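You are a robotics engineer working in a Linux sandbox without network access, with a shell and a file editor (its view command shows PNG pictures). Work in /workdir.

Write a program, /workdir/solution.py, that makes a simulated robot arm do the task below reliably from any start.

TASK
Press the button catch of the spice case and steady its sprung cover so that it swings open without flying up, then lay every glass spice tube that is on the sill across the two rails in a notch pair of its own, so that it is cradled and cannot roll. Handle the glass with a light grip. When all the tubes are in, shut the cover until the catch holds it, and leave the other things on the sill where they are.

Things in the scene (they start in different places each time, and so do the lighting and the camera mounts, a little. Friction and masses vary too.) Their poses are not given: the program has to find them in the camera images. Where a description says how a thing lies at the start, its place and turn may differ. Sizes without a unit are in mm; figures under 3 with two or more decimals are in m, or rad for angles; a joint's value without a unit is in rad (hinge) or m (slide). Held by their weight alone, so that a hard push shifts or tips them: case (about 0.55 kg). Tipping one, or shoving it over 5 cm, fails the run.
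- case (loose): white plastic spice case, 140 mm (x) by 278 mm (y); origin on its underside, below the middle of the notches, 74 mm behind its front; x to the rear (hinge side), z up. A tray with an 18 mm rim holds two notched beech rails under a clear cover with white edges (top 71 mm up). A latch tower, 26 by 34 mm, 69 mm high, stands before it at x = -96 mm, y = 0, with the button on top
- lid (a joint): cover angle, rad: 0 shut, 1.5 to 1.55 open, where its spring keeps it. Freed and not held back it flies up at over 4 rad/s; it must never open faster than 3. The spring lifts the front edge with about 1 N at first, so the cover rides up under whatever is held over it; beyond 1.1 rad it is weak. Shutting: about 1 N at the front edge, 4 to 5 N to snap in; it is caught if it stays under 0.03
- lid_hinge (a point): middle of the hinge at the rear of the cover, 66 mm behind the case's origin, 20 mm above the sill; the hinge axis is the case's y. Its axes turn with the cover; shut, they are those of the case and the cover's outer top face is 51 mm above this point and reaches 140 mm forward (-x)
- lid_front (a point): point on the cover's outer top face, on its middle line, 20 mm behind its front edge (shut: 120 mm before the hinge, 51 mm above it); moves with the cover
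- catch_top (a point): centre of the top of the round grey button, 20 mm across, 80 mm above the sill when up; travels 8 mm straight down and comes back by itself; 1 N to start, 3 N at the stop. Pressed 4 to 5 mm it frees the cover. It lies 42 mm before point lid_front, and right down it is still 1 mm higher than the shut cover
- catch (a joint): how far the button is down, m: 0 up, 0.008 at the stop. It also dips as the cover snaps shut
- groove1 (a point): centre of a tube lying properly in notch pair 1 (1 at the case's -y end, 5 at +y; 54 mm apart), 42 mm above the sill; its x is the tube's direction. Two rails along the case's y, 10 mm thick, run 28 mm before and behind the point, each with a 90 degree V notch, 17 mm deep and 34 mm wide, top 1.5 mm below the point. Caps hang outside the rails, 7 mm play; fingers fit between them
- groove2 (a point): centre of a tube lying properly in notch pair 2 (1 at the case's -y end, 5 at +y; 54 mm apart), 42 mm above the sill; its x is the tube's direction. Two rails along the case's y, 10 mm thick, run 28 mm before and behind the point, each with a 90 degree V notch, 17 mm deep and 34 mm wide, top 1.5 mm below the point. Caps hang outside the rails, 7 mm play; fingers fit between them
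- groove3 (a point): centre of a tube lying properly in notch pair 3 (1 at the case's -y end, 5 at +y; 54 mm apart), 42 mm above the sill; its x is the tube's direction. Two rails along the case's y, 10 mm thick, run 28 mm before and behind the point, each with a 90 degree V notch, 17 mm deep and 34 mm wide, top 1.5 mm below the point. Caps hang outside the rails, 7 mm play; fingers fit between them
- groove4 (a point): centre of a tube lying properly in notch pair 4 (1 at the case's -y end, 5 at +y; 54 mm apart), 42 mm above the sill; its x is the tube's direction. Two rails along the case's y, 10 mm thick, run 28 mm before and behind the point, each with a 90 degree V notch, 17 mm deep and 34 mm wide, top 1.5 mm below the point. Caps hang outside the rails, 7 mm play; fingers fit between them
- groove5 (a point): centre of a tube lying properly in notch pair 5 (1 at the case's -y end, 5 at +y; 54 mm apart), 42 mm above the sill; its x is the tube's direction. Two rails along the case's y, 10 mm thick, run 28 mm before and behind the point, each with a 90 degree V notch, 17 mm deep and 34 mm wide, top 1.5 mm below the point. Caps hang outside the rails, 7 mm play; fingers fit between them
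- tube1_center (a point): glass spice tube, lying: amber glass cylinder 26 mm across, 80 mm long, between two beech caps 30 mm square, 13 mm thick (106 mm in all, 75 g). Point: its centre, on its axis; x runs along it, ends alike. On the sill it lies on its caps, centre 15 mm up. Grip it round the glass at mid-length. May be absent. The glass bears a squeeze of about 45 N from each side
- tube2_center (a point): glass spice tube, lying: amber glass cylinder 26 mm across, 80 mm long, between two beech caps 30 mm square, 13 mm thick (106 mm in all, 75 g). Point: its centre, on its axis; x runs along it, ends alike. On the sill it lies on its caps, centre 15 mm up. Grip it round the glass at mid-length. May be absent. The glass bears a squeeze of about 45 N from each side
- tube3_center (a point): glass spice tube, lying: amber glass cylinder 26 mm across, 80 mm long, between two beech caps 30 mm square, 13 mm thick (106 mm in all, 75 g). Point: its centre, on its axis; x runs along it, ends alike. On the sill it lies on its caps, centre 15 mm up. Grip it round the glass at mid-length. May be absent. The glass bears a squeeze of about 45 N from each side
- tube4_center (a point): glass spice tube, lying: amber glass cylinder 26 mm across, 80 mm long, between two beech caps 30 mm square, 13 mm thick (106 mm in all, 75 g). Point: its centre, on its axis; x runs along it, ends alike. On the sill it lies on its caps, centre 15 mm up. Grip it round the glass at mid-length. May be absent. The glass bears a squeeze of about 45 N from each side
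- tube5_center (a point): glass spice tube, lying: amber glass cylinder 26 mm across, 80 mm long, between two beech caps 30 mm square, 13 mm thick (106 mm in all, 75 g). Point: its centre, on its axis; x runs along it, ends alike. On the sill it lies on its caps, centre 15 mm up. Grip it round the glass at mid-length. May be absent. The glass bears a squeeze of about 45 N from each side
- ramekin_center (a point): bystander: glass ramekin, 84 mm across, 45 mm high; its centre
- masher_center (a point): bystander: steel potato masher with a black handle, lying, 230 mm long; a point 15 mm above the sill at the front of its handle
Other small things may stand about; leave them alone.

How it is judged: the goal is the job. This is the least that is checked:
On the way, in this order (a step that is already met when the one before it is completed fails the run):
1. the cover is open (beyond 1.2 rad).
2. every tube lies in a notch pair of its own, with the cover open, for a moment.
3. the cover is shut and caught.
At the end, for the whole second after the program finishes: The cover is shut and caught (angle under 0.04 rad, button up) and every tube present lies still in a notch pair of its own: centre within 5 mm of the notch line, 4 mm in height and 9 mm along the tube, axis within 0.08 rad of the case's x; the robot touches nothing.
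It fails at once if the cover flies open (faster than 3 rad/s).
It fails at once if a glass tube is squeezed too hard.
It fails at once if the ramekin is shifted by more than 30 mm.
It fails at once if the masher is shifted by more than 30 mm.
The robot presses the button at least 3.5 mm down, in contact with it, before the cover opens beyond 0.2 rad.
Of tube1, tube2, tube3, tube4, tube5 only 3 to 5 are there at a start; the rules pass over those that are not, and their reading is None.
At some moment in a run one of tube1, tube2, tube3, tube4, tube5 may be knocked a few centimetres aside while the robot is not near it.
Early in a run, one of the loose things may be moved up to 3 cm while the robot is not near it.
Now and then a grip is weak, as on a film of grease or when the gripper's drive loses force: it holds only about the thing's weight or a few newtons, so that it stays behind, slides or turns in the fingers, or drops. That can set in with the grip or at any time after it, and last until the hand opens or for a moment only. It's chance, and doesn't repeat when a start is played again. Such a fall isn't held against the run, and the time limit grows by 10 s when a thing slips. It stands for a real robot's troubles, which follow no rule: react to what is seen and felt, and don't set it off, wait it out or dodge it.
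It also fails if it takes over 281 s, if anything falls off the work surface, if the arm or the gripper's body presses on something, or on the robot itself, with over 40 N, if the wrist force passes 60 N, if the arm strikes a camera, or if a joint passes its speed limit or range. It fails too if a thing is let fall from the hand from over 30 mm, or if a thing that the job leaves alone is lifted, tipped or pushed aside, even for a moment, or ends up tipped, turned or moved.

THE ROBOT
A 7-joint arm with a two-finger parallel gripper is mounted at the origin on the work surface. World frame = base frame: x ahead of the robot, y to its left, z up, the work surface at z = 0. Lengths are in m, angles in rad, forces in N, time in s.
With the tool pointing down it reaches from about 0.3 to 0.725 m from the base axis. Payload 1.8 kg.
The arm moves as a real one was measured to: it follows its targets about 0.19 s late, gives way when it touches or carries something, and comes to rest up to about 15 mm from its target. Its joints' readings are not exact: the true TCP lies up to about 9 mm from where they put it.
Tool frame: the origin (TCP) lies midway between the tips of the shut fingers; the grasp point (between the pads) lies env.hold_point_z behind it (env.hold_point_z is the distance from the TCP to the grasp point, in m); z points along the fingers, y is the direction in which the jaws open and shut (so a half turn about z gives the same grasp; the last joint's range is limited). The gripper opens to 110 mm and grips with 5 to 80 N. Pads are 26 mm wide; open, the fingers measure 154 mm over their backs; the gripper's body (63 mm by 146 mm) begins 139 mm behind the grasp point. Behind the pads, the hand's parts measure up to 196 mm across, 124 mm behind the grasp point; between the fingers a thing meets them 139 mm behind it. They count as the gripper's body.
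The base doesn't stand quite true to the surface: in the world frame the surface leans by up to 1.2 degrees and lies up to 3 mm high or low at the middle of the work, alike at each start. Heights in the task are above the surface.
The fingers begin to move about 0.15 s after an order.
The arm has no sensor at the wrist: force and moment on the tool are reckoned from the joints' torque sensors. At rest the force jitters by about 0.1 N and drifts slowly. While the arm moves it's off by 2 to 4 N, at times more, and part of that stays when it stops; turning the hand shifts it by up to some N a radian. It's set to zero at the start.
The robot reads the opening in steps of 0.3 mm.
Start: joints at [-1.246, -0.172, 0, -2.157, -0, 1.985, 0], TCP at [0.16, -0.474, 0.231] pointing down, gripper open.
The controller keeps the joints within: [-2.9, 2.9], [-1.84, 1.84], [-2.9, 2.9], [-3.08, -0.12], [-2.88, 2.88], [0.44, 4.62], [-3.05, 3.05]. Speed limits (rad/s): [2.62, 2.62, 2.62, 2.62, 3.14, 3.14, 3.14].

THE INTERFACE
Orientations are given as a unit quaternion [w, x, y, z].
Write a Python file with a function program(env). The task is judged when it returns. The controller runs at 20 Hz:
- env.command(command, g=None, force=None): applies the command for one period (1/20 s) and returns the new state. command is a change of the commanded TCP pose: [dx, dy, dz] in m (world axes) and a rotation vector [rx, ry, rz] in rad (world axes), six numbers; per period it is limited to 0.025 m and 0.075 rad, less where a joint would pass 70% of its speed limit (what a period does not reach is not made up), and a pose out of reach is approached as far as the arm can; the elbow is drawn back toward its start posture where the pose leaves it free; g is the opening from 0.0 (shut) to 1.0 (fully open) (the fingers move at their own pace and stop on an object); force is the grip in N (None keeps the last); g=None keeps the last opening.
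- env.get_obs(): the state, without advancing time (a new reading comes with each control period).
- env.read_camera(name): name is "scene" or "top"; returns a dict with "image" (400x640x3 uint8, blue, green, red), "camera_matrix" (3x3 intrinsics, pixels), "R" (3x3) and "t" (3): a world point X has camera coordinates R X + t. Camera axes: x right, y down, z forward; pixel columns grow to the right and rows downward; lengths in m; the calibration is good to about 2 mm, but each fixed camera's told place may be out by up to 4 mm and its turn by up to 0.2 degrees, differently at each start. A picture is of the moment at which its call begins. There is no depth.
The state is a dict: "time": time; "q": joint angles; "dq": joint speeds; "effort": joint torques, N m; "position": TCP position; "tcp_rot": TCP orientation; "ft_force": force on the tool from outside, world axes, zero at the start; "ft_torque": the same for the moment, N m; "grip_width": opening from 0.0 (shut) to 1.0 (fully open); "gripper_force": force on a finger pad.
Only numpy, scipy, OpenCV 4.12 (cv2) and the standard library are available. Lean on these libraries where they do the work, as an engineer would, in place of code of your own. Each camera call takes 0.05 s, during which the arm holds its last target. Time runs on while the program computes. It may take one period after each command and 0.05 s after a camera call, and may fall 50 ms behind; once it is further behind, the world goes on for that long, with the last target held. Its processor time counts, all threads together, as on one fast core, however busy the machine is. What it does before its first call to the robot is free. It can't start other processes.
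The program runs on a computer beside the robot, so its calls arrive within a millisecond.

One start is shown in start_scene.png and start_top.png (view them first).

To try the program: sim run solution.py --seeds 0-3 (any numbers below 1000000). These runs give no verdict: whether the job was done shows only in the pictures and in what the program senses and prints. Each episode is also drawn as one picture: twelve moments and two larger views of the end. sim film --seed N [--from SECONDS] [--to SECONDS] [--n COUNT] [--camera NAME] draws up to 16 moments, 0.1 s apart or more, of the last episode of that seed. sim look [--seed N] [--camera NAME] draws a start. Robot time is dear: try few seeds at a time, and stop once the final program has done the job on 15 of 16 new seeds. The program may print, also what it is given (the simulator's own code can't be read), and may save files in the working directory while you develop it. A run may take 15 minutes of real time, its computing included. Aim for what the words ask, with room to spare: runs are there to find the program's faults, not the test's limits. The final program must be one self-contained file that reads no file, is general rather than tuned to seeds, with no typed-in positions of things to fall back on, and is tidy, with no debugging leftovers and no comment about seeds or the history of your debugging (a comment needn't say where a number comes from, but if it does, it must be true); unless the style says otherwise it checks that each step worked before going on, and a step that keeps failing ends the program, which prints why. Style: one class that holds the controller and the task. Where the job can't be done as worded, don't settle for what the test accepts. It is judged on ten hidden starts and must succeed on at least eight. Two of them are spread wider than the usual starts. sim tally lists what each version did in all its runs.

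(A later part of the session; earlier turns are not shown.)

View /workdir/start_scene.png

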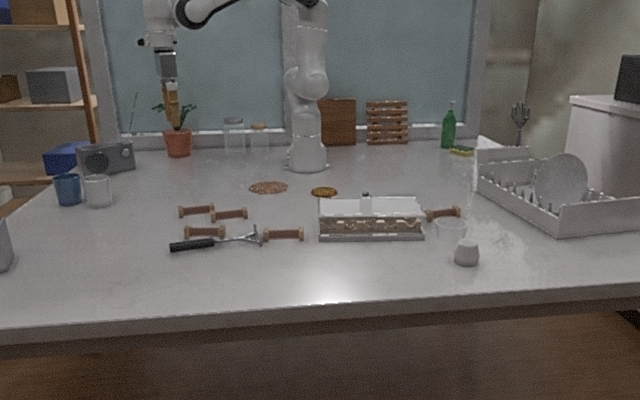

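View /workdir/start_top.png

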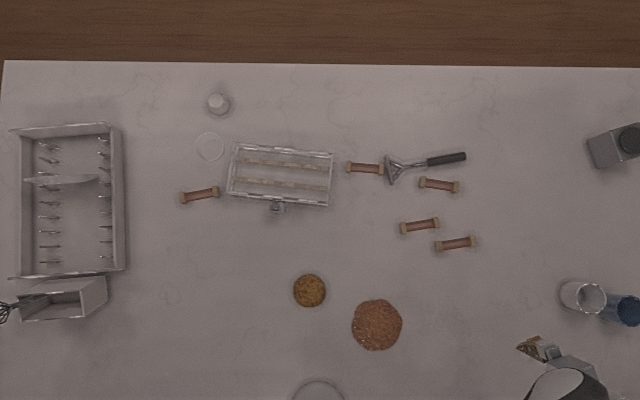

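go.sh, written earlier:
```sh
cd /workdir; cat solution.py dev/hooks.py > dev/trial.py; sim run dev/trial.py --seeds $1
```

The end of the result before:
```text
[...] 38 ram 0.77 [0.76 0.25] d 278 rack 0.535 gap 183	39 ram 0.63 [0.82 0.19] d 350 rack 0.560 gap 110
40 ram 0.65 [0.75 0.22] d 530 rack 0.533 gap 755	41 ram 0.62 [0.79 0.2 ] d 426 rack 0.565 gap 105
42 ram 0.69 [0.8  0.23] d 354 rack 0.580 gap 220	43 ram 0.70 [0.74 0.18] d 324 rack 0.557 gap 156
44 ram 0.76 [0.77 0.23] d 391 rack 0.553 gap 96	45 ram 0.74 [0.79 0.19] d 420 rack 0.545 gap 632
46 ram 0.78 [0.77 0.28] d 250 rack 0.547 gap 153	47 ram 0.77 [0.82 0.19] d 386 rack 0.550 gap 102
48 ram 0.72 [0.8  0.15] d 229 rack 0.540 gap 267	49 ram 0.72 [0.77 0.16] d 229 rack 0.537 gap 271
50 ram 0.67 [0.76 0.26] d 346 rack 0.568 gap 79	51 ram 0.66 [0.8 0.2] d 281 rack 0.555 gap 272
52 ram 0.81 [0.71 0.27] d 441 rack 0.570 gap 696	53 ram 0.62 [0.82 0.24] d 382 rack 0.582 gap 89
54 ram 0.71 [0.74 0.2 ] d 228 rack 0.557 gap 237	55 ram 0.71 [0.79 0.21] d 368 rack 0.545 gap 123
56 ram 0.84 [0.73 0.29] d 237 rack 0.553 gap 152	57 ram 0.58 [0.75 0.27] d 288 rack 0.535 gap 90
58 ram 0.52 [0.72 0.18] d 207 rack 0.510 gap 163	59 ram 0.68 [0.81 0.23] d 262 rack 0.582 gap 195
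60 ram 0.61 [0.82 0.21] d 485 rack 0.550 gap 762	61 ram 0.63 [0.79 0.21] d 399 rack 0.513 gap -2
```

```bash
cd /workdir; PYTHONPATH=dev python3 - <<'E'
from ed import *
between("    def map_free_room","    def free_spot",'''    def map_clutter(self, view):
        """The map cells that hold the edge of a thing, a coloured mark or a sharp shadow."""
        grey = cv2.GaussianBlur(view.grey, (0, 0), .8)
        relief = cv2.morphologyEx(grey, cv2.MORPH_GRADIENT, np.ones((3, 3))) / grey
        return (self.plan_view(view, relief, .005) > .075) | (self.plan_view(view, view.warm, 0) > .15)

    def find_walls(self, clutter):
        """Boxes for long things, such as a dish rack, that stand beyond the outermost tubes."""
        y = MAP_ORIGIN[1] + MAP_CELL * np.arange(MAP_SHAPE[1])
        long_edge = clutter[80:220].mean(0) > .65
        walls = []
        for side in (-1, 1):
            outermost = max(side * thing[1] for thing in self.tubes + [self.case])
            beyond = side * y[long_edge & (side * y > max(outermost + .025, .45))]
            if len(beyond):
                low, high = sorted((side * beyond.min(), side))
                walls.append((np.zeros(6), (.2, low, 0), (.8, high, .1)))
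        return walls

    def map_free_room(self, clutter):
        """For every map cell, the distance to clutter or to the ground the case and cover take."""
        ground = to_sill(self.case, [(-.11, -.15, 0), (-.11, .15, 0), (.13, .15, 0), (.13, -.15, 0)])
        free = (~clutter).astype(np.uint8)
        cv2.fillConvexPoly(free, ((ground[:, :2] - MAP_ORIGIN) / MAP_CELL)[:, ::-1].astype(int), 0)
        return cv2.distanceTransform(free, cv2.DIST_L2, 3) * MAP_CELL

''')
rep("        self.room = self.map_free_room(top)\n","        clutter = self.map_clutter(top)\n        self.walls, self.room = self.find_walls(clutter), self.map_free_room(clutter)\n")
rep("self.tubes, self.loose, self.filled = [], [], set()","self.tubes, self.loose, self.walls, self.filled = [], [], [], set()")
rep("for tube in self.tubes if tube is not but]","for tube in self.tubes if tube is not but] + self.walls")
rep("        spots = spots[to_local(self.case, spots)[:, 0] < -.07]\n","        x, y, _ = to_local(self.case, spots).T\n        spots = spots[(x < -.07) | (abs(y) > CASE_HALF + .12)]\n")
rep("""        for share in self.ease(max(1.57 * length / speed, 1.4 * angle, 1.6 * elbow, np.sqrt(9 * length))):""","""        seconds = max(1.57 * length / speed, 1.4 * angle, 1.6 * elbow, np.sqrt(9 * length))
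        for share in self.ease(seconds):""")
rep("""            crossed = sum(self.clearance(self.tube_points(tube), [self.tube_box(other)]) < 0 for other in tubes)""","""            points = self.tube_points(tube)
            crossed = sum(self.clearance(points, [self.tube_box(other)]) < 0 for other in tubes)""")
rep("""        result = least_squares(lambda x: design @ x - offsets[good], np.zeros(3), loss='cauchy', f_scale=.3)""","""        result = least_squares(lambda x: design @ x - offsets[good], np.zeros(3),
                               loss='cauchy', f_scale=.3)""")
rep("""                self.step(self.steadying_pose(angle, self.opening, .2, np.interp(angle, (1.3, 1.56), (0, .01))))""","""                gap = np.interp(angle, (1.3, 1.56), (0, .01))
                self.step(self.steadying_pose(angle, self.opening, .2, gap))""")
rep("""            return .35 * (.044 - opening) + .012 * abs(roll) + .025 * abs(pitch) + .25 * abs(shift) + .006 * regrasp

        options = sorted((cost_of(*option), *option) for option in product(
            (.044, .037), (0, -.15, .15, -.3, .3), (0, -.15, .15, -.35, .35), (0, -.005, .005, -.012, .012, -.02, .02)))
        bodies = {opening: self.hand_points(opening) for opening in (.044, .037)}
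""","""            return (.35 * (openings[0] - opening) + .012 * abs(roll) + .025 * abs(pitch)
                    + .25 * abs(shift) + .006 * regrasp)

        openings, rolls, pitches = (.044, .037), (0, -.15, .15, -.3, .3), (0, -.15, .15, -.35, .35)
        shifts = (0, -.005, .005, -.012, .012, -.02, .02)
        options = sorted((cost_of(*o), *o) for o in product(openings, rolls, pitches, shifts))
        bodies = {opening: self.hand_points(opening) for opening in openings}
""")
rep("""            pose = np.r_[to_sill(np.r_[tube[:3], heading, 0, slope], (shift, 0, 0)), heading, roll, pitch + slope]
            lowest = to_sill(pose, lattice((-PAD_HALF, PAD_HALF), (-opening / 2, opening / 2), [0]))[:, 2].min()
            pose[:3] = to_sill(pose, (0, 0, -min(.012, lowest - .0025)))
""","""            on_axis = to_sill(np.r_[tube[:3], heading, 0, slope], (shift, 0, 0))
            pose = np.r_[on_axis, heading, roll, pitch + slope]
            # The tips reach past the tube's axis as far as the sill lets them.
            tips = to_sill(pose, lattice((-PAD_HALF, PAD_HALF), (-opening / 2, opening / 2), [0]))
            pose[:3] = to_sill(pose, (0, 0, -min(.012, tips[:, 2].min() - .0025)))
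""")
rep("""        body = np.vstack([to_sill(grasp.pose, self.hand_points(2 * GLASS_RADIUS)), self.tube_points(grasp.tube)])
        near = [box for box in self.obstacles(self.cover, grasp.tube) if self.clearance(body, [box]) < .05]
""","""        body = np.vstack([to_sill(grasp.pose, self.hand_points(2 * GLASS_RADIUS)),
                          self.tube_points(grasp.tube)])
        near = [box for box in self.obstacles(self.cover, grasp.tube)
                if self.clearance(body, [box]) < .05]
""")
rep("""        self.shut_cover()
        print(f'Done: {len(self.filled)} of {self.tube_count} tubes lie in notches, the cover is shut.')""","""        self.shut_cover()
        if len(self.filled) < self.tube_count:
            raise RuntimeError('the cover is shut, but not every tube is seen to lie in its notches')
        print(f'Done: all {self.tube_count} tubes lie in notches and the cover is shut.')""")
rep("""    def stow_tubes(self):
""","""    def stow_tubes(self):
        \"\"\"Move one tube after another, looking each time whether it ended up in its notches.\"\"\"
""")
save()
t=open('dev/hooks.py').read()
t=t.replace("masher %s'%(","masher %s walls %s'%(").replace("(s.masher[[0,1,3]]*1e3).round())","(s.masher[[0,1,3]]*1e3).round(),[round(float(w[1][1]),3) for w in s.walls])")
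open('dev/hooks.py','w').write(t)
E
sed -i "s/r.case\[\[0,1,3\]\],\[(round/[round(float(w[1][1]),2) for w in r.walls],[(round/" dev/t1.py; OMP_NUM_THREADS=1 python3 dev/t1.py | awk '{print $1,$8,substr($0,index($0,"["))}' | paste - - -; sed -n '/def stow_tubes/,$p' solution.py; sh dev/go.sh 61
```

```text
2 5 [0.57] []	3 5 [0.53] [(7, 0.044, 0.15, 0.0)]	4 5 [0.53] []
5 5 [0.55] [(6, 0.037, 0.0, -0.35)]	6 3 [0.57] []	7 3 [0.54] [(10, 0.044, 0.15, 0.0)]
8 4 [0.58] []	9 3 [0.55] []	10 3 [0.56] [(81, 0.044, 0.15, 0.0)]
11 4 [0.53] [(19, 0.044, 0.15, 0.0)]	12 4 [0.54] []	13 4 [0.55] [(4, 0.044, 0.0, -0.15), (13, 0.044, -0.3, 0.0)]
14 3 [0.57] []	15 3 [0.52] []	16 5 [0.52] []
17 4 [0.54] []	18 5 [0.53] [(9, 0.044, 0.0, 0.0)]	19 4 [0.57] []
20 5 [0.58] []	21 3 [0.63] []	22 5 [0.55] []
23 5 [0.55] []	24 4 [0.54] []	25 3 [0.54] []
26 4 [0.55] []	27 4 [0.54] []	28 5 [0.53] []
29 3 [0.53] [(9, 0.044, -0.3, 0.0)]	30 4 [0.55] [(9, 0.044, 0.0, 0.0)]	31 4 [0.57] []
32 3 [0.56] []	33 4 [0.55] [(12, 0.044, 0.15, 0.0), (27, 0.044, 0.15, 0.0)]	34 5 [0.55] [(10, 0.044, 0.15, 0.0), (13, 0.044, -0.15, 0.0)]
35 3 [0.6] []	36 3 [0.59] []	37 3 [0.54] [(8, 0.044, 0.0, 0.0)]
38 3 [0.54] []	39 5 [0.56] []	40 3 [0.53] []
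41 4 [0.57] []	42 5 [0.58] []	43 3 [0.57] []
44 3 [0.56] []	45 3 [0.55] []	46 3 [0.56] []
47 4 [0.55] []	48 4 [0.54] []	49 5 [0.54] []
50 5 [0.57] []	51 3 [0.55] []	52 3 [0.57] []
53 5 [0.59] []	54 4 [0.56] [(6, 0.044, 0.15, 0.15)]	55 3 [0.55] []
56 5 [0.57] []	57 4 [0.54] []	58 4 [0.51] []
59 5 [0.59] [(10, 0.044, 0.15, 0.0)]	60 4 [0.55] []	61 3 [0.56] [(13, 0.044, 0.3, 0.0)]
    def stow_tubes(self):
        """Move one tube after another, looking each time whether it ended up in its notches."""
        failures = 0
        while self.loose:
            if self.cover < 1.2:
                raise RuntimeError('the cover has not stayed open')
            # Tubes lying badly in the case go first, then those with the most room round them.
            grasp = max((self.plan_grasp(tube, self.cover) for tube in self.loose),
                        key=lambda g: (g.tube[2] > CAP_HALF + .002, g.merit))
            before = len(self.filled)
            held = self.pick(grasp, failures == 0)
            if held is not None:
                self.stow(held)
            self.look()
            failures = 0 if len(self.filled) > before else failures + 1
            if failures == 5:
                raise RuntimeError('five tries in a row have put no tube in the case')

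    def run(self):
        self.survey(self.photograph('top', 3), self.photograph('scene', 3))
        seen_at_start = len(self.loose)
        self.calibrate()
        self.look()
        self.tube_count = max(seen_at_start, len(self.loose))
        if not self.tube_count:
            raise RuntimeError('no tube is to be seen')
        self.open_cover()
        self.stow_tubes()
        self.shut_cover()
        if len(self.filled) < self.tube_count:
            raise RuntimeError('the cover is shut, but not every tube is seen to lie in its notches')
        print(f'Done: all {self.tube_count} tubes lie in notches and the cover is shut.')


def program(env):
    try:
        SpiceCaseRobot(env).run()
    except RuntimeError as reason:
        print(f'Stopped: {reason}.')
seed 61: ran (132.28 s, 1.48 s of it while the program computed)
  peaks (forces smoothed over 0.04 s; joint_speed as a share of its limit): {'wrist_N': 11.65, 'joint_speed': 0.5}
  printed:
    0.3 survey case [608.7 167.   83.7] cover 0.00 in [] loose [[393, -188, 15, -1281], [519, 496, 15, 246], [539, -439, 15, 613]] masher [ 690. -281.  209.] walls [0.543]
    6.7 lower calibrate True z 3.0 of -20.0 pad 2.2
    15.0 lower calibrate True z 1.1 of -20.0 pad 2.4
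    23.0 lower calibrate True z -3.9 of -20.0 pad 3.9
    24.2 calibrate (array([-1.1, -0.2,  4.7, -7.4, 12.6, -2.9,  0. , -1.5,  0.1,  0.2, -0. , -1.2, -0. , -0.9,  8.1, -6.1, -0.6]), 3, 3)
    27.0 survey case [606.1 167.2  82.1] cover 0.00 in [] loose [[390, -188, 15, -1279], [516, 497, 15, 244], [536, -439, 15, 614]] masher [ 686. -275.  175.] walls [0.545]
    34.2 lower open_cover True z 71.3 of 64.0 pad 3.7
    45.7 survey case [606.4 165.8  81.8] cover 1.56 in [] loose [[390, -188, 15, -1279], [488, -444, 15, 614], [516, 497, 15, 244]] masher [ 686. -275.  175.] walls [0.545]
    55.5 pick held [ 0.2 12.9 -1.1] w 23.4 f 15.0 room inf tilt [0. 0.]
    56.5 inspect [ 0.2 12.9 -1.1] fit [-1.8  0.1  6.2  3.2  0. ] 0.01
    62.8 lower lay_down False z 29.2 of 26.1 pad 15.0
    67.1 survey case [606.4 166.   81.4] cover 1.56 in [(2, -1.0, 0.2)] loose [[487, -444, 15, 615], [516, 497, 15, 244]] masher [ 686. -275.  175.] walls [0.545]
    78.0 pick held [-0.2 13.1  0. ] w 23.4 f 15.0 room inf tilt [0. 0.]
    79.7 inspect [-0.2 13.1  0. ] fit [ 0.8 -0.3  5.3  3.1  0.8] 0.02
    86.0 lower lay_down False z 28.4 of 25.9 pad 15.0
    90.3 survey case [606.4 165.9  81.3] cover 1.56 in [(0, 2.9, -0.1), (2, -0.9, 0.3)] loose [[516, 497, 15, 244]] masher [ 686. -275.  175.] walls [0.545]
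    100.6 pick held [ 0.3  7.2 -1.5] w 23.4 f 15.0 room 12 tilt [30.  0.]
    102.9 inspect [ 0.3  7.2 -1.5] fit [-0.  -2.9 -6.7  4.1  5. ] 0.02
    108.9 lower lay_down False z 34.4 of 31.8 pad 15.0
    113.3 survey case [606.3 166.   83. ] cover 1.56 in [(0, 2.7, -0.1), (2, -0.9, 0.2), (4, -0.2, 0.6)] loose [] masher [ 686. -275.  175.] walls [0.545]
    125.8 lower shut_cover True z 69.3 of 56.0 pad 7.0
    130.7 survey case [607.8 167.7  83. ] cover 0.00 in [(0, 2.0, -1.4), (2, -1.4, -1.6), (4, -1.2, -1.5)] loose [] masher [ 686. -275.  175.] walls [0.545]
    Done: all 3 tubes lie in notches and the cover is shut.
    log 0.02250
seed 61 drawn, picture: /workdir/pics/film_21_61.png
1 run
```

```bash
cd /workdir; sim run solution.py --seeds 100-105; sim tally
```

```text
seed 100: ran (160.89 s, 1.79 s of it while the program computed)
  peaks (forces smoothed over 0.04 s; joint_speed as a share of its limit): {'wrist_N': 11.04, 'joint_speed': 0.58}
  printed:
    Done: all 4 tubes lie in notches and the cover is shut.
seed 101: ran (184.62 s, 2.27 s of it while the program computed)
  peaks (forces smoothed over 0.04 s; joint_speed as a share of its limit): {'wrist_N': 10.9, 'joint_speed': 0.53}
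  printed:
    Stopped: the case is not to be seen.
seed 102: ran (134.68 s, 1.18 s of it while the program computed)
  peaks (forces smoothed over 0.04 s; joint_speed as a share of its limit): {'wrist_N': 11.87, 'joint_speed': 0.57}
  printed:
    Stopped: the cover is shut, but not every tube is seen to lie in its notches.
seed 103: ran (176.18 s, 2.18 s of it while the program computed)
  peaks (forces smoothed over 0.04 s; joint_speed as a share of its limit): {'wrist_N': 9.9, 'joint_speed': 0.54}
  printed:
    Done: all 5 tubes lie in notches and the cover is shut.
seed 104: ran (179.72 s, 1.82 s of it while the program computed)
  peaks (forces smoothed over 0.04 s; joint_speed as a share of its limit): {'wrist_N': 12.46, 'joint_speed': 0.57}
  printed:
    Done: all 4 tubes lie in notches and the cover is shut.
seed 105: ran (155.0 s, 1.75 s of it while the program computed)
  peaks (forces smoothed over 0.04 s; joint_speed as a share of its limit): {'wrist_N': 10.43, 'joint_speed': 0.55}
  printed:
    Done: all 4 tubes lie in notches and the cover is shut.
seed 100 drawn, picture: /workdir/pics/film_27_100.png
seed 101 drawn, picture: /workdir/pics/film_27_101.png
seed 102 drawn, picture: /workdir/pics/film_27_102.png
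seed 103 drawn, picture: /workdir/pics/film_27_103.png
seed 104 drawn, picture: /workdir/pics/film_27_104.png
seed 105 drawn, picture: /workdir/pics/film_27_105.png
6 run
versions 1-2: 3 runs
version 3, dev/ex2.py: 1 runs, on seeds 1; peak wrist force 5 N, highest fall 0 mm, largest shift of a thing to be left alone 0 mm
version 4, dev/trial.py: 1 runs, on seeds 1; peak wrist force 8 N, highest fall 0 mm, largest shift of a thing to be left alone 0 mm
version 5, dev/trial.py: 1 runs, on seeds 1; peak wrist force 6 N, highest fall 0 mm, largest shift of a thing to be left alone 0 mm
version 6, dev/trial.py: 1 runs, on seeds 1; peak wrist force 8 N, highest fall 0 mm, largest shift of a thing to be left alone 0 mm
version 7, dev/trial.py: 1 runs, on seeds 1; peak wrist force 12 N, highest fall 0 mm, largest shift of a thing to be left alone 0 mm
version 8, dev/trial.py: 3 runs, on seeds 13,18,20; peak wrist force 8 N, highest fall 0 mm, largest shift of a thing to be left alone 0 mm
version 9, dev/trial.py: 3 runs, on seeds 13,33,54; peak wrist force 13 N, highest fall 0 mm, largest shift of a thing to be left alone 1 mm
version 10, dev/trial.py: 4 runs, on seeds 0,5,13,54; peak wrist force 12 N, highest fall 0 mm, largest shift of a thing to be left alone 1 mm
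version 11, dev/trialf.py: 1 runs, on seeds 9; peak wrist force 8 N, highest fall 1 mm, largest shift of a thing to be left alone 0 mm
version 12, dev/trialf.py: 1 runs, on seeds 9; peak wrist force 11 N, highest fall 23 mm, largest shift of a thing to be left alone 0 mm
version 13, dev/trial.py: 1 runs, on seeds 61; peak wrist force 12 N, highest fall 0 mm, largest shift of a thing to be left alone 0 mm
version 14, solution.py as it stands: 6 runs, on seeds 100-105; peak wrist force 12 N, highest fall 0 mm, largest shift of a thing to be left alone 0 mm
```

```bash
cd /workdir && cat solution.py
```

View /workdir/pics/film_27_101.png

View /workdir/pics/film_27_102.png

```text
"""Open a sprung spice case, lay the glass tubes in its notches and shut it again.

Everything is planned in the sill frame: the base frame, leaned and raised so that the sill is
z = 0. A hand pose is [x, y, z, yaw, roll, pitch]: yaw is the heading of the tool's x axis (the
axis of a held tube), roll turns about that axis and pitch about the jaw axis; all zero points the
fingers straight down. A thing's pose has the same form. Units are m, rad, N and s.
"""
from collections import deque
from itertools import product
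from types import SimpleNamespace

import cv2
import numpy as np
from scipy.ndimage import map_coordinates
from scipy.optimize import least_squares
from scipy.spatial.transform import Rotation

# Arm: links as (a, d, alpha in quarter turns), and the servo that closes the loop round it.
LINKS = [(0, .333, 0), (0, 0, -1), (0, .316, 1), (.0825, 0, 1), (-.0825, .384, -1), (0, 0, 1),
         (.088, 0, 1)]
TOOL_LENGTH = .3483
PERIOD = .05
LAG_PERIODS = 4
JOINT_STIFFNESS = np.diag([35., 25, 63, 16, 14, 17, 6])     # these two fitted to logged motion
WRIST_STIFFNESS = np.diag([313.] * 3 + [6.5] * 3)
FRICTION_OFFSET = np.array([.3, .48, .45, .75, .27, .34, .19])    # N m, less than the whole friction
KP, KI, KD = .5, 2.5, .06
INTEGRAL_CLIP = np.repeat([.003, .012], 3)
# Expected size of the unknowns: joint offsets, the top camera's shift and turn, the sill's height
# and lean, and how far along the fingers their sighted outline is biased.
ERROR_SIZES = np.r_[[.01] * 7, [.0025] * 3, [.002] * 3, .003, .012, .012, .002]

# Hand.
FULL_OPENING = .110
PAD_HALF = .013
FINGER = np.array([(0, .002), (.03, .017), (.045, .0236), (.062, .030), (.1, .040), (.158, .043)])
GRIP_FORCE = 15
HOLD_SHIFT, HOLD_PITCH = .007, .25      # a tube held further off than this is gripped anew
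TRAVEL_Z, OVER_COVER_Z = .12, .21
LOOKOUTS = [(.29, 0, .14, 0, 0, 0), (.2, -.4, .2, -.8, 0, 0)]   # arm clear of the top camera's view

# Tube and case.
GLASS_RADIUS, GLASS_HALF, CAP_HALF, TUBE_HALF = .013, .040, .015, .053
GROOVES_Y = .054 * np.arange(-2, 3)
GROOVE_Z = .042
GROOVE_ORDER = (2, 0, 4, 1, 3)
RAIL_X, RAIL_TOP, RAIL_HALF, NOTCH_DEPTH = .028, .0405, .134, .017
CASE_FRONT, CASE_HALF, RIM_Z, FLOOR_Z = -.074, .139, .018, .004
HINGE = np.array([.066, 0, .020])
COVER_LENGTH, COVER_HEIGHT, COVER_OPEN = .140, .051, 1.52
BUTTON = np.array([-.096, 0, .080])
STEADY_RADIUS = .121        # from the hinge to where the far finger rests on the cover

# Plan view of the sill: rows along x, columns along y.
MAP_ORIGIN, MAP_CELL, MAP_SHAPE = np.array([.15, -.65]), .0025, (320, 520)


def rotation(pose):
    return Rotation.from_euler('ZXY', pose[3:]).as_matrix()


def hand_rotation(pose):
    return rotation(pose) * [1, -1, -1]


def turn_between(to, start):
    return Rotation.from_matrix(to @ start.T).as_rotvec()


def to_sill(pose, points):
    return np.asarray(points) @ rotation(pose).T + pose[:3]


def to_local(pose, points):
    return (np.asarray(points) - pose[:3]) @ rotation(pose)


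def half_turn_wrap(angle):
    return (angle + np.pi / 2) % np.pi - np.pi / 2


def lattice(*axes):
    return np.array(list(product(*axes)), float)


def kinematics(q):
    """TCP position, tool rotation and Jacobian in the base frame."""
    frame, axes, origins = np.eye(4), [], []
    for (a, d, quarter), angle in zip(LINKS, q):
        ca, sa, c, s = 1 - abs(quarter), quarter, np.cos(angle), np.sin(angle)
        frame = frame @ np.array([[c, -s, 0, a], [s * ca, c * ca, -sa, -sa * d],
                                  [s * sa, c * sa, ca, ca * d], [0, 0, 0, 1]])
        axes.append(frame[:3, 2])
        origins.append(frame[:3, 3])
    tcp = frame[:3, 3] + TOOL_LENGTH * frame[:3, 2]
    return tcp, frame[:3, :3], np.vstack([np.cross(axes, tcp - origins).T, np.transpose(axes)])


def elbow_bend(pose):
    """The angle between upper arm and forearm that a hand pose needs; 0 is at full stretch."""
    x, y, along = (to_sill(pose, (0, 0, TOOL_LENGTH)) - (0, 0, LINKS[0][1])) @ rotation(pose)
    span = np.hypot(np.hypot(x, y) - LINKS[6][0], along)
    upper, fore = np.hypot(LINKS[2][1], LINKS[3][0]), np.hypot(*LINKS[4][:2])
    return np.arccos(np.clip((span ** 2 - upper ** 2 - fore ** 2) / (2 * upper * fore), -1, 1))


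class SpiceCaseRobot:
    """The arm's servo, the two cameras and the task."""

    def __init__(self, env):
        cv2.setNumThreads(1)
        self.env = env
        self.errors = np.zeros(len(ERROR_SIZES))
        self.sightings, self.touches = [], []
        self.state = env.get_obs()
        self.sent = kinematics(self.state['q'])[:2]
        self.integral = np.zeros(6)
        self.opening = FULL_OPENING
        self.lag = np.zeros(6)
        self.hold_here()
        self.case = self.masher = self.scene = self.room = None
        self.cover = 0.
        self.tubes, self.loose, self.walls, self.filled = [], [], [], set()
        self.tube_count = 0
        self.blocked = []       # places where the fingers met something on the way down to a tube

    # ------------------------------------------------------------------ frames

    @staticmethod
    def sill_frame(errors):
        """Origin and axes of the sill frame in the base frame."""
        height, lean_x, lean_y = errors[13:16]
        axes = Rotation.from_rotvec([lean_y, -lean_x, 0]).as_matrix()
        return np.array([0, 0, height - .5 * lean_x]), axes

    def hand(self, q=None, errors=None):
        """True TCP position and tool rotation in the sill frame."""
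        q = self.state['q'] if q is None else q
        errors = self.errors if errors is None else errors
        origin, axes = self.sill_frame(errors)
        tcp, rot, _ = kinematics(q + errors[:7])
        return (tcp - origin) @ axes, axes.T @ rot

    def hand_pose(self):
        tcp, rot = self.hand()
        return np.r_[tcp, Rotation.from_matrix(rot * [1, -1, -1]).as_euler('ZXY')]

    def projection(self, view, errors=None):
        """The 3x4 matrix from the sill frame to a view's pixels."""
        errors = self.errors if errors is None else errors
        origin, axes = self.sill_frame(errors)
        centre, rot = -view.R.T @ view.t, view.R
        if view.name == 'top':
            centre = centre + errors[7:10]
            rot = rot @ Rotation.from_rotvec(errors[10:13]).as_matrix()
        return view.K @ rot @ np.c_[axes, origin - centre]

    @staticmethod
    def project(matrix, points):
        pixels = points @ matrix[:, :3].T + matrix[:, 3]
        return pixels[..., :2] / pixels[..., 2:]

    def raised(self, view, point, z):
        """The point at height z that a view sees in line with the given one."""
        matrix = self.projection(view)
        eye = -np.linalg.solve(matrix[:, :3], matrix[:, 3])
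        return eye + (point - eye) * (eye[2] - z) / (eye[2] - point[2])

    # ------------------------------------------------------------------ servo

    @property
    def width(self):
        return self.state['grip_width'] * FULL_OPENING

    @property
    def pad_force(self):
        return self.state['gripper_force']

    def hold_here(self):
        """Make the present pose the reference, so that the arm stops pushing."""
        self.pose = self.hand_pose()
        self.recent = deque([(self.pose[:3], hand_rotation(self.pose))] * (LAG_PERIODS + 1),
                            LAG_PERIODS + 1)

    def step(self, pose):
        """One period of following a pose: PID on the delayed reference, plus joint friction."""
        def gap(a, b):
            return np.r_[a[0] - b[0], turn_between(a[1], b[1])]

        self.pose = np.array(pose, float)
        self.recent.append((self.pose[:3], hand_rotation(self.pose)))
        past, (tcp, rot) = self.recent, self.hand()
        read_tcp, read_rot, jacobian = kinematics(self.state['q'])
        self.lag = gap(past[0], (tcp, rot))
        self.integral += KI * PERIOD * np.clip(self.lag, -INTEGRAL_CLIP, INTEGRAL_CLIP)
        damping = gap(past[1], past[0]) / PERIOD - jacobian @ self.state['dq']
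        joint_speeds = np.linalg.pinv(jacobian) @ (gap(past[3], past[2]) / PERIOD + 4 * self.lag)
        at_wrist = jacobian.copy()
        at_wrist[:3] -= np.cross(jacobian[3:].T, .29 * read_rot[:, 2]).T
        stiffness = JOINT_STIFFNESS + at_wrist.T @ WRIST_STIFFNESS @ at_wrist
        friction = np.linalg.solve(stiffness, FRICTION_OFFSET * np.tanh(joint_speeds / .02))
        lead = (gap(past[-1], (tcp, rot)) + KP * self.lag + self.integral + KD * damping
                + jacobian @ friction)
        axes = self.sill_frame(self.errors)[1]
        target = (read_tcp + axes @ lead[:3],
                  Rotation.from_rotvec(axes @ lead[3:]).as_matrix() @ read_rot)
        change = gap(target, self.sent)
        change /= max(1, np.linalg.norm(change[:3]) / .024, np.linalg.norm(change[3:]) / .072)
        self.sent = (self.sent[0] + change[:3],
                     Rotation.from_rotvec(change[3:]).as_matrix() @ self.sent[1])
        self.state = self.env.command(change, self.opening / FULL_OPENING, GRIP_FORCE)

    def wait(self, seconds):
        for _ in range(round(seconds / PERIOD)):
            self.step(self.pose)

    @staticmethod
    def ease(seconds):
        """Shares of a path, one per period, starting and ending at rest."""
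        count = int(seconds / PERIOD) + 2
        return (1 - np.cos(np.pi * np.arange(1, count + 1) / count)) / 2

    def move(self, pose, speed=.42):
        start, change = self.pose, np.array(pose) - self.pose
        length, angle = np.linalg.norm(change[:3]), np.linalg.norm(change[3:])
        elbow = abs(elbow_bend(start + change) - elbow_bend(start))
        seconds = max(1.57 * length / speed, 1.4 * angle, 1.6 * elbow, np.sqrt(9 * length))
        for share in self.ease(seconds):
            self.step(start + share * change)
            if np.linalg.norm(self.lag[:3]) > .045:
                raise RuntimeError('the arm is held up on its way')

    def settle(self, tolerance=.0015):
        self.wait(LAG_PERIODS * PERIOD)
        calm = 0
        for _ in range(80):
            self.step(self.pose)
            close = (np.linalg.norm(self.lag[:3]) < tolerance
                     and np.linalg.norm(self.lag[3:]) < 8 * tolerance)
            calm = calm + 1 if close else 0
            if calm == 3:
                return
        if np.linalg.norm(self.lag[:3]) > .004 + tolerance:
            raise RuntimeError('the arm does not reach its target')

    def lower(self, z, speed, force=np.inf, stall=.0045, slant=(0, 0)):
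        """Go down to z, moving by slant in x and y for each metre of descent.

        Returns True if a finger's force or a stall ended it sooner.
        """
        integral, heights = self.integral.copy(), deque(maxlen=4)
        pace, periods_there = 0, 0
        while periods_there < 8:
            pace = min(pace + speed / 8, speed)
            height = max(self.pose[2] - pace * PERIOD, z)
            periods_there += height == z
            xy = self.pose[:2] + np.multiply(slant, self.pose[2] - height)
            self.step(np.r_[xy, height, self.pose[3:]])
            heights.append(self.state['position'][2])
            if self.pad_force > force or (self.lag[2] < -stall and heights[0] - heights[-1] < .001):
                self.integral = integral
                self.hold_here()
                return True
        return False

    def rise(self, z, speed=.25):
        self.move(np.r_[self.pose[:2], z, self.pose[3:]], speed)

    def travel(self, pose):
        """Move at travel height, over the top of the cover if that stands in the way."""
        pose = np.array(pose, float)
        if self.cover > .2:
            body = self.hand_points(max(self.width, self.opening))
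            if self.holding():
                body = np.vstack([body, lattice((-TUBE_HALF, 0, TUBE_HALF), (-.02, .02), (0, .03))])
            swept = np.vstack([to_sill(p, body) for p in np.linspace(self.pose, pose, 25)])
            if self.clearance(swept, [self.cover_box(self.cover)]) < .02:
                self.rise(OVER_COVER_Z)
                self.move(np.r_[pose[:2], OVER_COVER_Z, pose[3:]])
                self.settle(.004)
        self.move(pose)

    # ------------------------------------------------------------------ shapes

    @staticmethod
    def finger_solids(width):
        """Corners of the two wedge-shaped fingers, in the frame of a hand pose."""
        outline = [(t, z) for z, t in FINGER[:5]] + [(0, z) for z in FINGER[[0, 3, 4], 0]]
        return np.array([[(x, side * (width / 2 + t), z) for t, z in outline
                          for x in (-PAD_HALF, PAD_HALF)] for side in (-1, 1)])

    @staticmethod
    def hand_points(width):
        """Points on the fingers and the underside of the gripper's body."""
        fingers = [(x, side * (width / 2 + share * np.interp(z, *FINGER.T)), z)
                   for x, side, share, z in product((-PAD_HALF, 0, PAD_HALF), (-1, 1), (0, .5, 1),
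                                                    np.arange(0, .158, .008))]
        return np.vstack([fingers, lattice(np.linspace(-.032, .032, 5),
                                           np.linspace(-.073, .073, 9), (.158, .18))])

    @staticmethod
    def tube_points(tube):
        """Points along the edges of the box round a tube."""
        return to_sill(tube, lattice(np.linspace(-TUBE_HALF, TUBE_HALF, 15), (-CAP_HALF, 0, CAP_HALF),
                                     (-CAP_HALF, CAP_HALF)))

    @staticmethod
    def tube_layers(tube):
        """The glass and the caps of a tube, each as a list of convex solids."""
        glass = np.array([(x, GLASS_RADIUS * np.cos(a), GLASS_RADIUS * np.sin(a))
                          for x in (-GLASS_HALF, GLASS_HALF) for a in np.arange(12) * np.pi / 6])
        cap = lattice((GLASS_HALF, TUBE_HALF), (-CAP_HALF, CAP_HALF), (-CAP_HALF, CAP_HALF))
        return [[to_sill(tube, glass)], [to_sill(tube, cap), to_sill(tube, -cap)]]

    @staticmethod
    def rail_solids(case):
        """Each rail as a bar and six teeth."""
        solids, root = [], RAIL_TOP - NOTCH_DEPTH
        for x in (-RAIL_X, RAIL_X):
            faces = (x - .005, x + .005)
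            solids.append(lattice(faces, (-RAIL_HALF, RAIL_HALF), (FLOOR_Z, root)))
            for y in .054 * np.arange(-2.5, 3):
                tooth = np.vstack([lattice(faces, (y - .027, y + .027), (FLOOR_Z, root)),
                                   lattice(faces, (y - .01, y + .01), [RAIL_TOP])])
                solids.append(np.clip(tooth, [-1, -RAIL_HALF, 0], [1, RAIL_HALF, 1]))
        return [to_sill(case, solid) for solid in solids]

    def hinge_pose(self, angle):
        return np.r_[to_sill(self.case, HINGE), self.case[3], 0, angle]

    def cover_box(self, angle):
        """A box is (pose, lowest corner, highest corner)."""
        return self.hinge_pose(angle), (-COVER_LENGTH, -CASE_HALF, 0), (0, CASE_HALF, COVER_HEIGHT)

    @staticmethod
    def tube_box(tube):
        half = np.array([TUBE_HALF, CAP_HALF, CAP_HALF + .001])
< truncated lines 338-758 >
...elf.lower(-.02, .02, .3)
                    and self.pad_force > .3 and self.pose[2] < .014):
                self.touches.append(self.state['q'])
            self.rise(.14)
            self.solve_errors()
        if len(self.sightings) < 2 or len(self.touches) < 2:
            raise RuntimeError('the hand could not be calibrated against the camera and the sill')

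    # ------------------------------------------------------------------ the cover

    def steadying_pose(self, angle, width, roll, gap=0.):
        """Hand pose, jaws along the case's x, with the far finger's tip on the cover's top."""
        tip = to_sill(self.hinge_pose(angle), (-STEADY_RADIUS, 0, COVER_HEIGHT + gap))
        pose = np.r_[tip, self.case[3] - np.pi / 2, roll, 0]
        return np.r_[to_sill(pose, (0, -width / 2, 0)), pose[3:]]

    def open_cover(self):
        """Press the button with the near finger and let the cover ride up under the far one."""
        width = HINGE[0] - STEADY_RADIUS - BUTTON[0] - .001
        for attempt in range(4):
            self.clear_cover_side()
            # The far finger hangs a little low, so that the freed cover has hardly any run-up.
            self.opening = width
            press = self.steadying_pose(0, width, -.03)
            self.travel(np.r_[press[:2], TRAVEL_Z, press[3:]])
            self.settle(.003)
            tubes = [self.tube_points(tube) for tube in self.loose
                     if self.clearance(tube[None, :3], [self.cover_box(COVER_OPEN)]) < .13]
            if attempt == 0 and self.has_moved([np.vstack(self.rail_solids(self.case))] + tubes):
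                self.look()
                continue
            self.rise(BUTTON[2] + .009, .06)
            self.settle()
            self.lower(BUTTON[2] - .016, .01, 3, .007)
            # Turn about the pressing fingertip, so that the cover clears the catch first.
            pivot = np.r_[to_sill(self.pose, (0, -width / 2, 0)), press[3:]]
            for share in self.ease(1):
                pivot[4] = press[4] + share * (.2 - press[4])
                self.step(np.r_[to_sill(pivot, (0, width / 2, 0)), pivot[3:]])
            self.move(self.steadying_pose(.15, width, .2), .04)
            for angle in .15 + (1.56 - .15) * self.ease(4.5):
                self.opening = np.interp(angle, (.2, .6), (width, .1))
                gap = np.interp(angle, (1.3, 1.56), (0, .01))
                self.step(self.steadying_pose(angle, self.opening, .2, gap))
            self.wait(.3)
            self.rise(OVER_COVER_Z, .15)
            self.move(np.r_[to_sill(self.case, (-.08, 0, OVER_COVER_Z)), self.pose[3], 0, 0])
            self.look()
            if self.cover > 1.2:
                return
        raise RuntimeError('the cover does not open')

    def shut_cover(self):
        """Draw the cover down with the far finger, snap it in and feel whether it stays."""
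        self.opening = .1
        start = self.steadying_pose(1.56, self.opening, .2, .014)
        self.travel(np.r_[to_sill(self.case, (-.08, 0, OVER_COVER_Z)), start[3:]])
        self.move(np.r_[start[:2], OVER_COVER_Z, start[3:]], .25)
        self.settle(.003)
        self.move(start, .1)
        for angle in 1.56 + (.1 - 1.56) * self.ease(4.5):
            self.step(self.steadying_pose(angle, self.opening, np.interp(angle, (.2, .8), (0, .2)),
                                          np.interp(angle, (1.3, 1.56), (0, .014))))
        # The last stretch follows the cover's arc as well, or the finger would drag the case.
        slant, ajar = -rotation(self.case)[:2, 0] * COVER_HEIGHT / STEADY_RADIUS, self.pose
        for force in (5, 7, 10):
            self.lower(HINGE[2] + COVER_HEIGHT - .015, .015, force, .02, slant)
            self.move(ajar, .025)
            self.wait(.5)
            if self.pad_force < .1:
                break
        else:
            raise RuntimeError('the catch does not hold the cover')
        self.rise(TRAVEL_Z, .1)
        self.cover = 0.
        self.look()
        if self.cover > .2:
            raise RuntimeError('the cover is not shut')

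    # ------------------------------------------------------------------ the tubes

    def plan_grasp(self, tube, cover):
        """The plainest grasp with room on its way down, or else the one with the most room."""
        boxes, best = self.obstacles(cover, tube), None
        near = [box for box in boxes if self.clearance(tube[None, :3], [box]) < .2]
        heading = half_turn_wrap(tube[3])
        slope = tube[5] * np.cos(heading - tube[3])
        top = OVER_COVER_Z if cover > .2 else TRAVEL_Z

        def cost_of(opening, roll, pitch, shift):
            """What a grasp's awkwardness is worth in room."""
            regrasp = cover > .2 and (abs(shift) > HOLD_SHIFT or abs(pitch) > HOLD_PITCH)
            return (.35 * (openings[0] - opening) + .012 * abs(roll) + .025 * abs(pitch)
                    + .25 * abs(shift) + .006 * regrasp)

        openings, rolls, pitches = (.044, .037), (0, -.15, .15, -.3, .3), (0, -.15, .15, -.35, .35)
        shifts = (0, -.005, .005, -.012, .012, -.02, .02)
        options = sorted((cost_of(*o), *o) for o in product(openings, rolls, pitches, shifts))
        bodies = {opening: self.hand_points(opening) for opening in openings}
        for cost, opening, roll, pitch, shift in options:
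            if best and .009 - cost <= best.merit:
                break
            on_axis = to_sill(np.r_[tube[:3], heading, 0, slope], (shift, 0, 0))
            pose = np.r_[on_axis, heading, roll, pitch + slope]
            # The tips reach past the tube's axis as far as the sill lets them.
            tips = to_sill(pose, lattice((-PAD_HALF, PAD_HALF), (-opening / 2, opening / 2), [0]))
            pose[:3] = to_sill(pose, (0, 0, -min(.012, tips[:, 2].min() - .0025)))
            if (elbow_bend(np.r_[pose[:2], top, pose[3:]]) < .5
                    or any(np.linalg.norm(pose[:2] - place) < .006 for place in self.blocked)):
                continue
            points = to_sill(pose, bodies[opening])
            room = self.clearance(np.vstack([points + (0, 0, z) for z in (0, .02, .05, .09, .14)]), near)
            merit = min(room, .009) - 3 * max(.004 - room, 0) - cost
            if best is None or merit > best.merit:
                best = SimpleNamespace(tube=tube, pose=pose, opening=opening, room=room, merit=merit)
        if best is None:
            raise RuntimeError('no grasp of a tube is within reach and free')
        return best

    def way_out(self, grasp):
        """The first part of a lift: up, and away from whatever lies close to the tube."""
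        body = np.vstack([to_sill(grasp.pose, self.hand_points(2 * GLASS_RADIUS)),
                          self.tube_points(grasp.tube)])
        near = [box for box in self.obstacles(self.cover, grasp.tube)
                if self.clearance(body, [box]) < .05]

        def merit(lift):
            path = [lift * .25, lift * .5, lift, lift + (0, 0, .05), lift + (0, 0, .1)]
            rooms = [min(self.clearance(body + shift, near), .008) for shift in path]
            return sum(rooms) - .2 * np.linalg.norm(lift[:2])

        lifts = [np.array([0, 0, .04])]
        if grasp.tube[2] < CAP_HALF + .002 and merit(lifts[0]) < .038:
            lifts += [np.array([drift * np.cos(a), drift * np.sin(a), .04])
                      for drift in (.008, .02, .04) for a in np.arange(8) * np.pi / 4]
        return max(lifts, key=merit)

    def holding(self):
        return .018 < self.width < .032

    def release(self):
        self.opening = .04
        self.wait(.4)
        self.rise(self.pose[2] + .025, .07)
        self.rise(TRAVEL_Z)

    def pick(self, grasp, check_place):
        """Take a tube. Returns its pose in the hand's frame, or None if it did not come up."""
        self.opening, lift = grasp.opening, self.way_out(grasp)
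        self.travel(np.r_[grasp.pose[:2], TRAVEL_Z, grasp.pose[3:]])
        self.settle(.004)
        if check_place and self.has_moved([self.tube_points(grasp.tube)]):
            return None
        self.rise(grasp.pose[2] + .036, .15)
        self.settle()
        if self.lower(grasp.pose[2], .035, .5):
            if self.pose[2] > grasp.pose[2] + .005:
                self.blocked.append(grasp.pose[:2])
                self.rise(TRAVEL_Z, .1)
                return None
            self.rise(self.pose[2] + .002)
        self.settle()
        hand = self.hand_pose()
        self.opening = 0
        self.wait(.5)
        if not self.holding():
            self.release()
            return None
        self.move(self.pose + np.r_[lift, 0, 0, 0], .06)
        self.rise(TRAVEL_Z)
        if not self.holding():
            return None
        self.blocked.clear()
        x, _, z = to_local(hand, grasp.tube[:3])
        axis = rotation(grasp.tube)[:, 0] @ rotation(hand)
        return np.array([x, 0, z, 0, 0, -np.arctan(axis[2] / axis[0])])

    def inspect(self, held):
        """Show the held tube side-on to the scene camera, against a plain background."""
        spots = lattice(np.arange(.36, .54, .02), np.arange(-.34, .35, .02), [TRAVEL_Z])
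        x, y, _ = to_local(self.case, spots).T
        spots = spots[(x < -.07) | (abs(y) > CASE_HALF + .12)]
        u, v = self.project(self.projection(self.scene), spots + (0, 0, .022)).T
        coloured = cv2.blur((self.scene.warm - .07).clip(0, .15), (53, 31))
        detour = sum(np.linalg.norm(spots - end[:3], axis=1) for end in (self.pose, self.case))
        spot = spots[np.argmin(detour + 40 * map_coordinates(coloured, [v, u], order=1))]
        self.travel(np.r_[spot, np.copysign(max(abs(self.pose[3]), 1.3), self.pose[3]), 0, 0])
        self.wait(.5)
        return self.measure_hold(self.photograph('scene', 3), held)

    def measure_hold(self, view, held):
        """How the tube sits in the fingers; as it was taken, if the picture is unclear."""
        hand, fingers = self.hand_pose(), self.finger_solids(self.width)
        far, near = fingers if hand[3] < 0 else fingers[::-1]

        def tube(x):
            return held + [x[0], 0, x[1], 0, 0, x[2]]

        def layers(x):
            (glass,), caps = self.tube_layers(tube(x))
            shifted = hand + [0, x[3], x[4], 0, 0, 0]       # takes up the scene camera's error
            return [[to_sill(shifted, solid)] for solid in (far, glass, *caps, near)]

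        focus = [to_sill(hand, lattice((-.058, .058), [0], (0, .026))),
                 to_sill(hand, lattice((-PAD_HALF, PAD_HALF), (-.03, .03), (0, .04)))]
        x, misfit = self.fit(view, layers, (.01, .003, .3, .006, .006), focus=focus)
        noise = np.array([.004, .004, .08])                 # what shading alone can feign
        return tube(x[:3] - x[:3].clip(-noise, noise)) if misfit < .15 else held

    def lay_down(self, held, target):
        """Lower the held tube to a level pose until it is borne. Returns how high it ended."""
        pose = np.r_[target[:4], 0, np.clip(-held[5], -.4, .4)]
        pose[:3] = to_sill(pose, -held[:3])
        self.move(np.r_[pose[:2], TRAVEL_Z, pose[3:]], .2)
        self.rise(pose[2] + .028, .15)
        self.settle()
        if not self.holding():
            return np.inf
        self.lower(pose[2] - .003, .025)
        self.hold_here()
        return self.pose[2] - pose[2]

    def set_aside(self, held):
        """Put the held tube down on a free part of the sill."""
        spot = self.free_spot(to_sill(self.case, (-.15, -.2, 0))[:2], .085)
        target = np.r_[spot, CAP_HALF, 0, 0, 0]
        self.travel(np.r_[spot, TRAVEL_Z, 0, 0, 0])
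        self.lay_down(held, target)
        self.release()

    def stow(self, held):
        """Lay the held tube in a free notch pair, or on the sill if it sits badly in the hand."""
        y = GROOVES_Y[next(i for i in GROOVE_ORDER if i not in self.filled)]
        for _ in range(2):
            held = self.inspect(held)
            if not self.holding():
                return
            if abs(held[0]) > HOLD_SHIFT or abs(held[5]) > HOLD_PITCH:
                break
            self.travel(np.r_[to_sill(self.case, (-.04, y, TRAVEL_Z)), self.case[3], 0, 0])
            if self.lay_down(held, np.r_[to_sill(self.case, (0, y, GROOVE_Z)), self.case[3:]]) < .005:
                self.release()
                return
            self.rise(TRAVEL_Z, .15)
            if not self.holding():
                return
        self.set_aside(held)

    def clear_cover_side(self):
        """Move away any tube that the open cover would strike or put out of the hand's reach."""
        def hemmed_in(tube):
            above = np.vstack([self.tube_points(tube) + (0, 0, z) for z in (0, .03, .08)])
            if self.clearance(above, [self.cover_box(COVER_OPEN)]) < .006:
                return True
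            room = self.plan_grasp(tube, COVER_OPEN).room
            return room < .004 and self.plan_grasp(tube, 0).room > room + .002

        for _ in range(4):
            tube = next(filter(hemmed_in, self.loose), None)
            if tube is None:
                return
            held = self.pick(self.plan_grasp(tube, 0), False)
            if held is not None:
                self.set_aside(held)
            self.look()
        raise RuntimeError('a tube cannot be moved out of the way of the cover')

    def stow_tubes(self):
        """Move one tube after another, looking each time whether it ended up in its notches."""
        failures = 0
        while self.loose:
            if self.cover < 1.2:
                raise RuntimeError('the cover has not stayed open')
            # Tubes lying badly in the case go first, then those with the most room round them.
            grasp = max((self.plan_grasp(tube, self.cover) for tube in self.loose),
                        key=lambda g: (g.tube[2] > CAP_HALF + .002, g.merit))
            before = len(self.filled)
            held = self.pick(grasp, failures == 0)
            if held is not None:
                self.stow(held)
            self.look()
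            failures = 0 if len(self.filled) > before else failures + 1
            if failures == 5:
                raise RuntimeError('five tries in a row have put no tube in the case')

    def run(self):
        self.survey(self.photograph('top', 3), self.photograph('scene', 3))
        seen_at_start = len(self.loose)
        self.calibrate()
        self.look()
        self.tube_count = max(seen_at_start, len(self.loose))
        if not self.tube_count:
            raise RuntimeError('no tube is to be seen')
        self.open_cover()
        self.stow_tubes()
        self.shut_cover()
        if len(self.filled) < self.tube_count:
            raise RuntimeError('the cover is shut, but not every tube is seen to lie in its notches')
        print(f'Done: all {self.tube_count} tubes lie in notches and the cover is shut.')


def program(env):
    try:
        SpiceCaseRobot(env).run()
    except RuntimeError as reason:
        print(f'Stopped: {reason}.')
```

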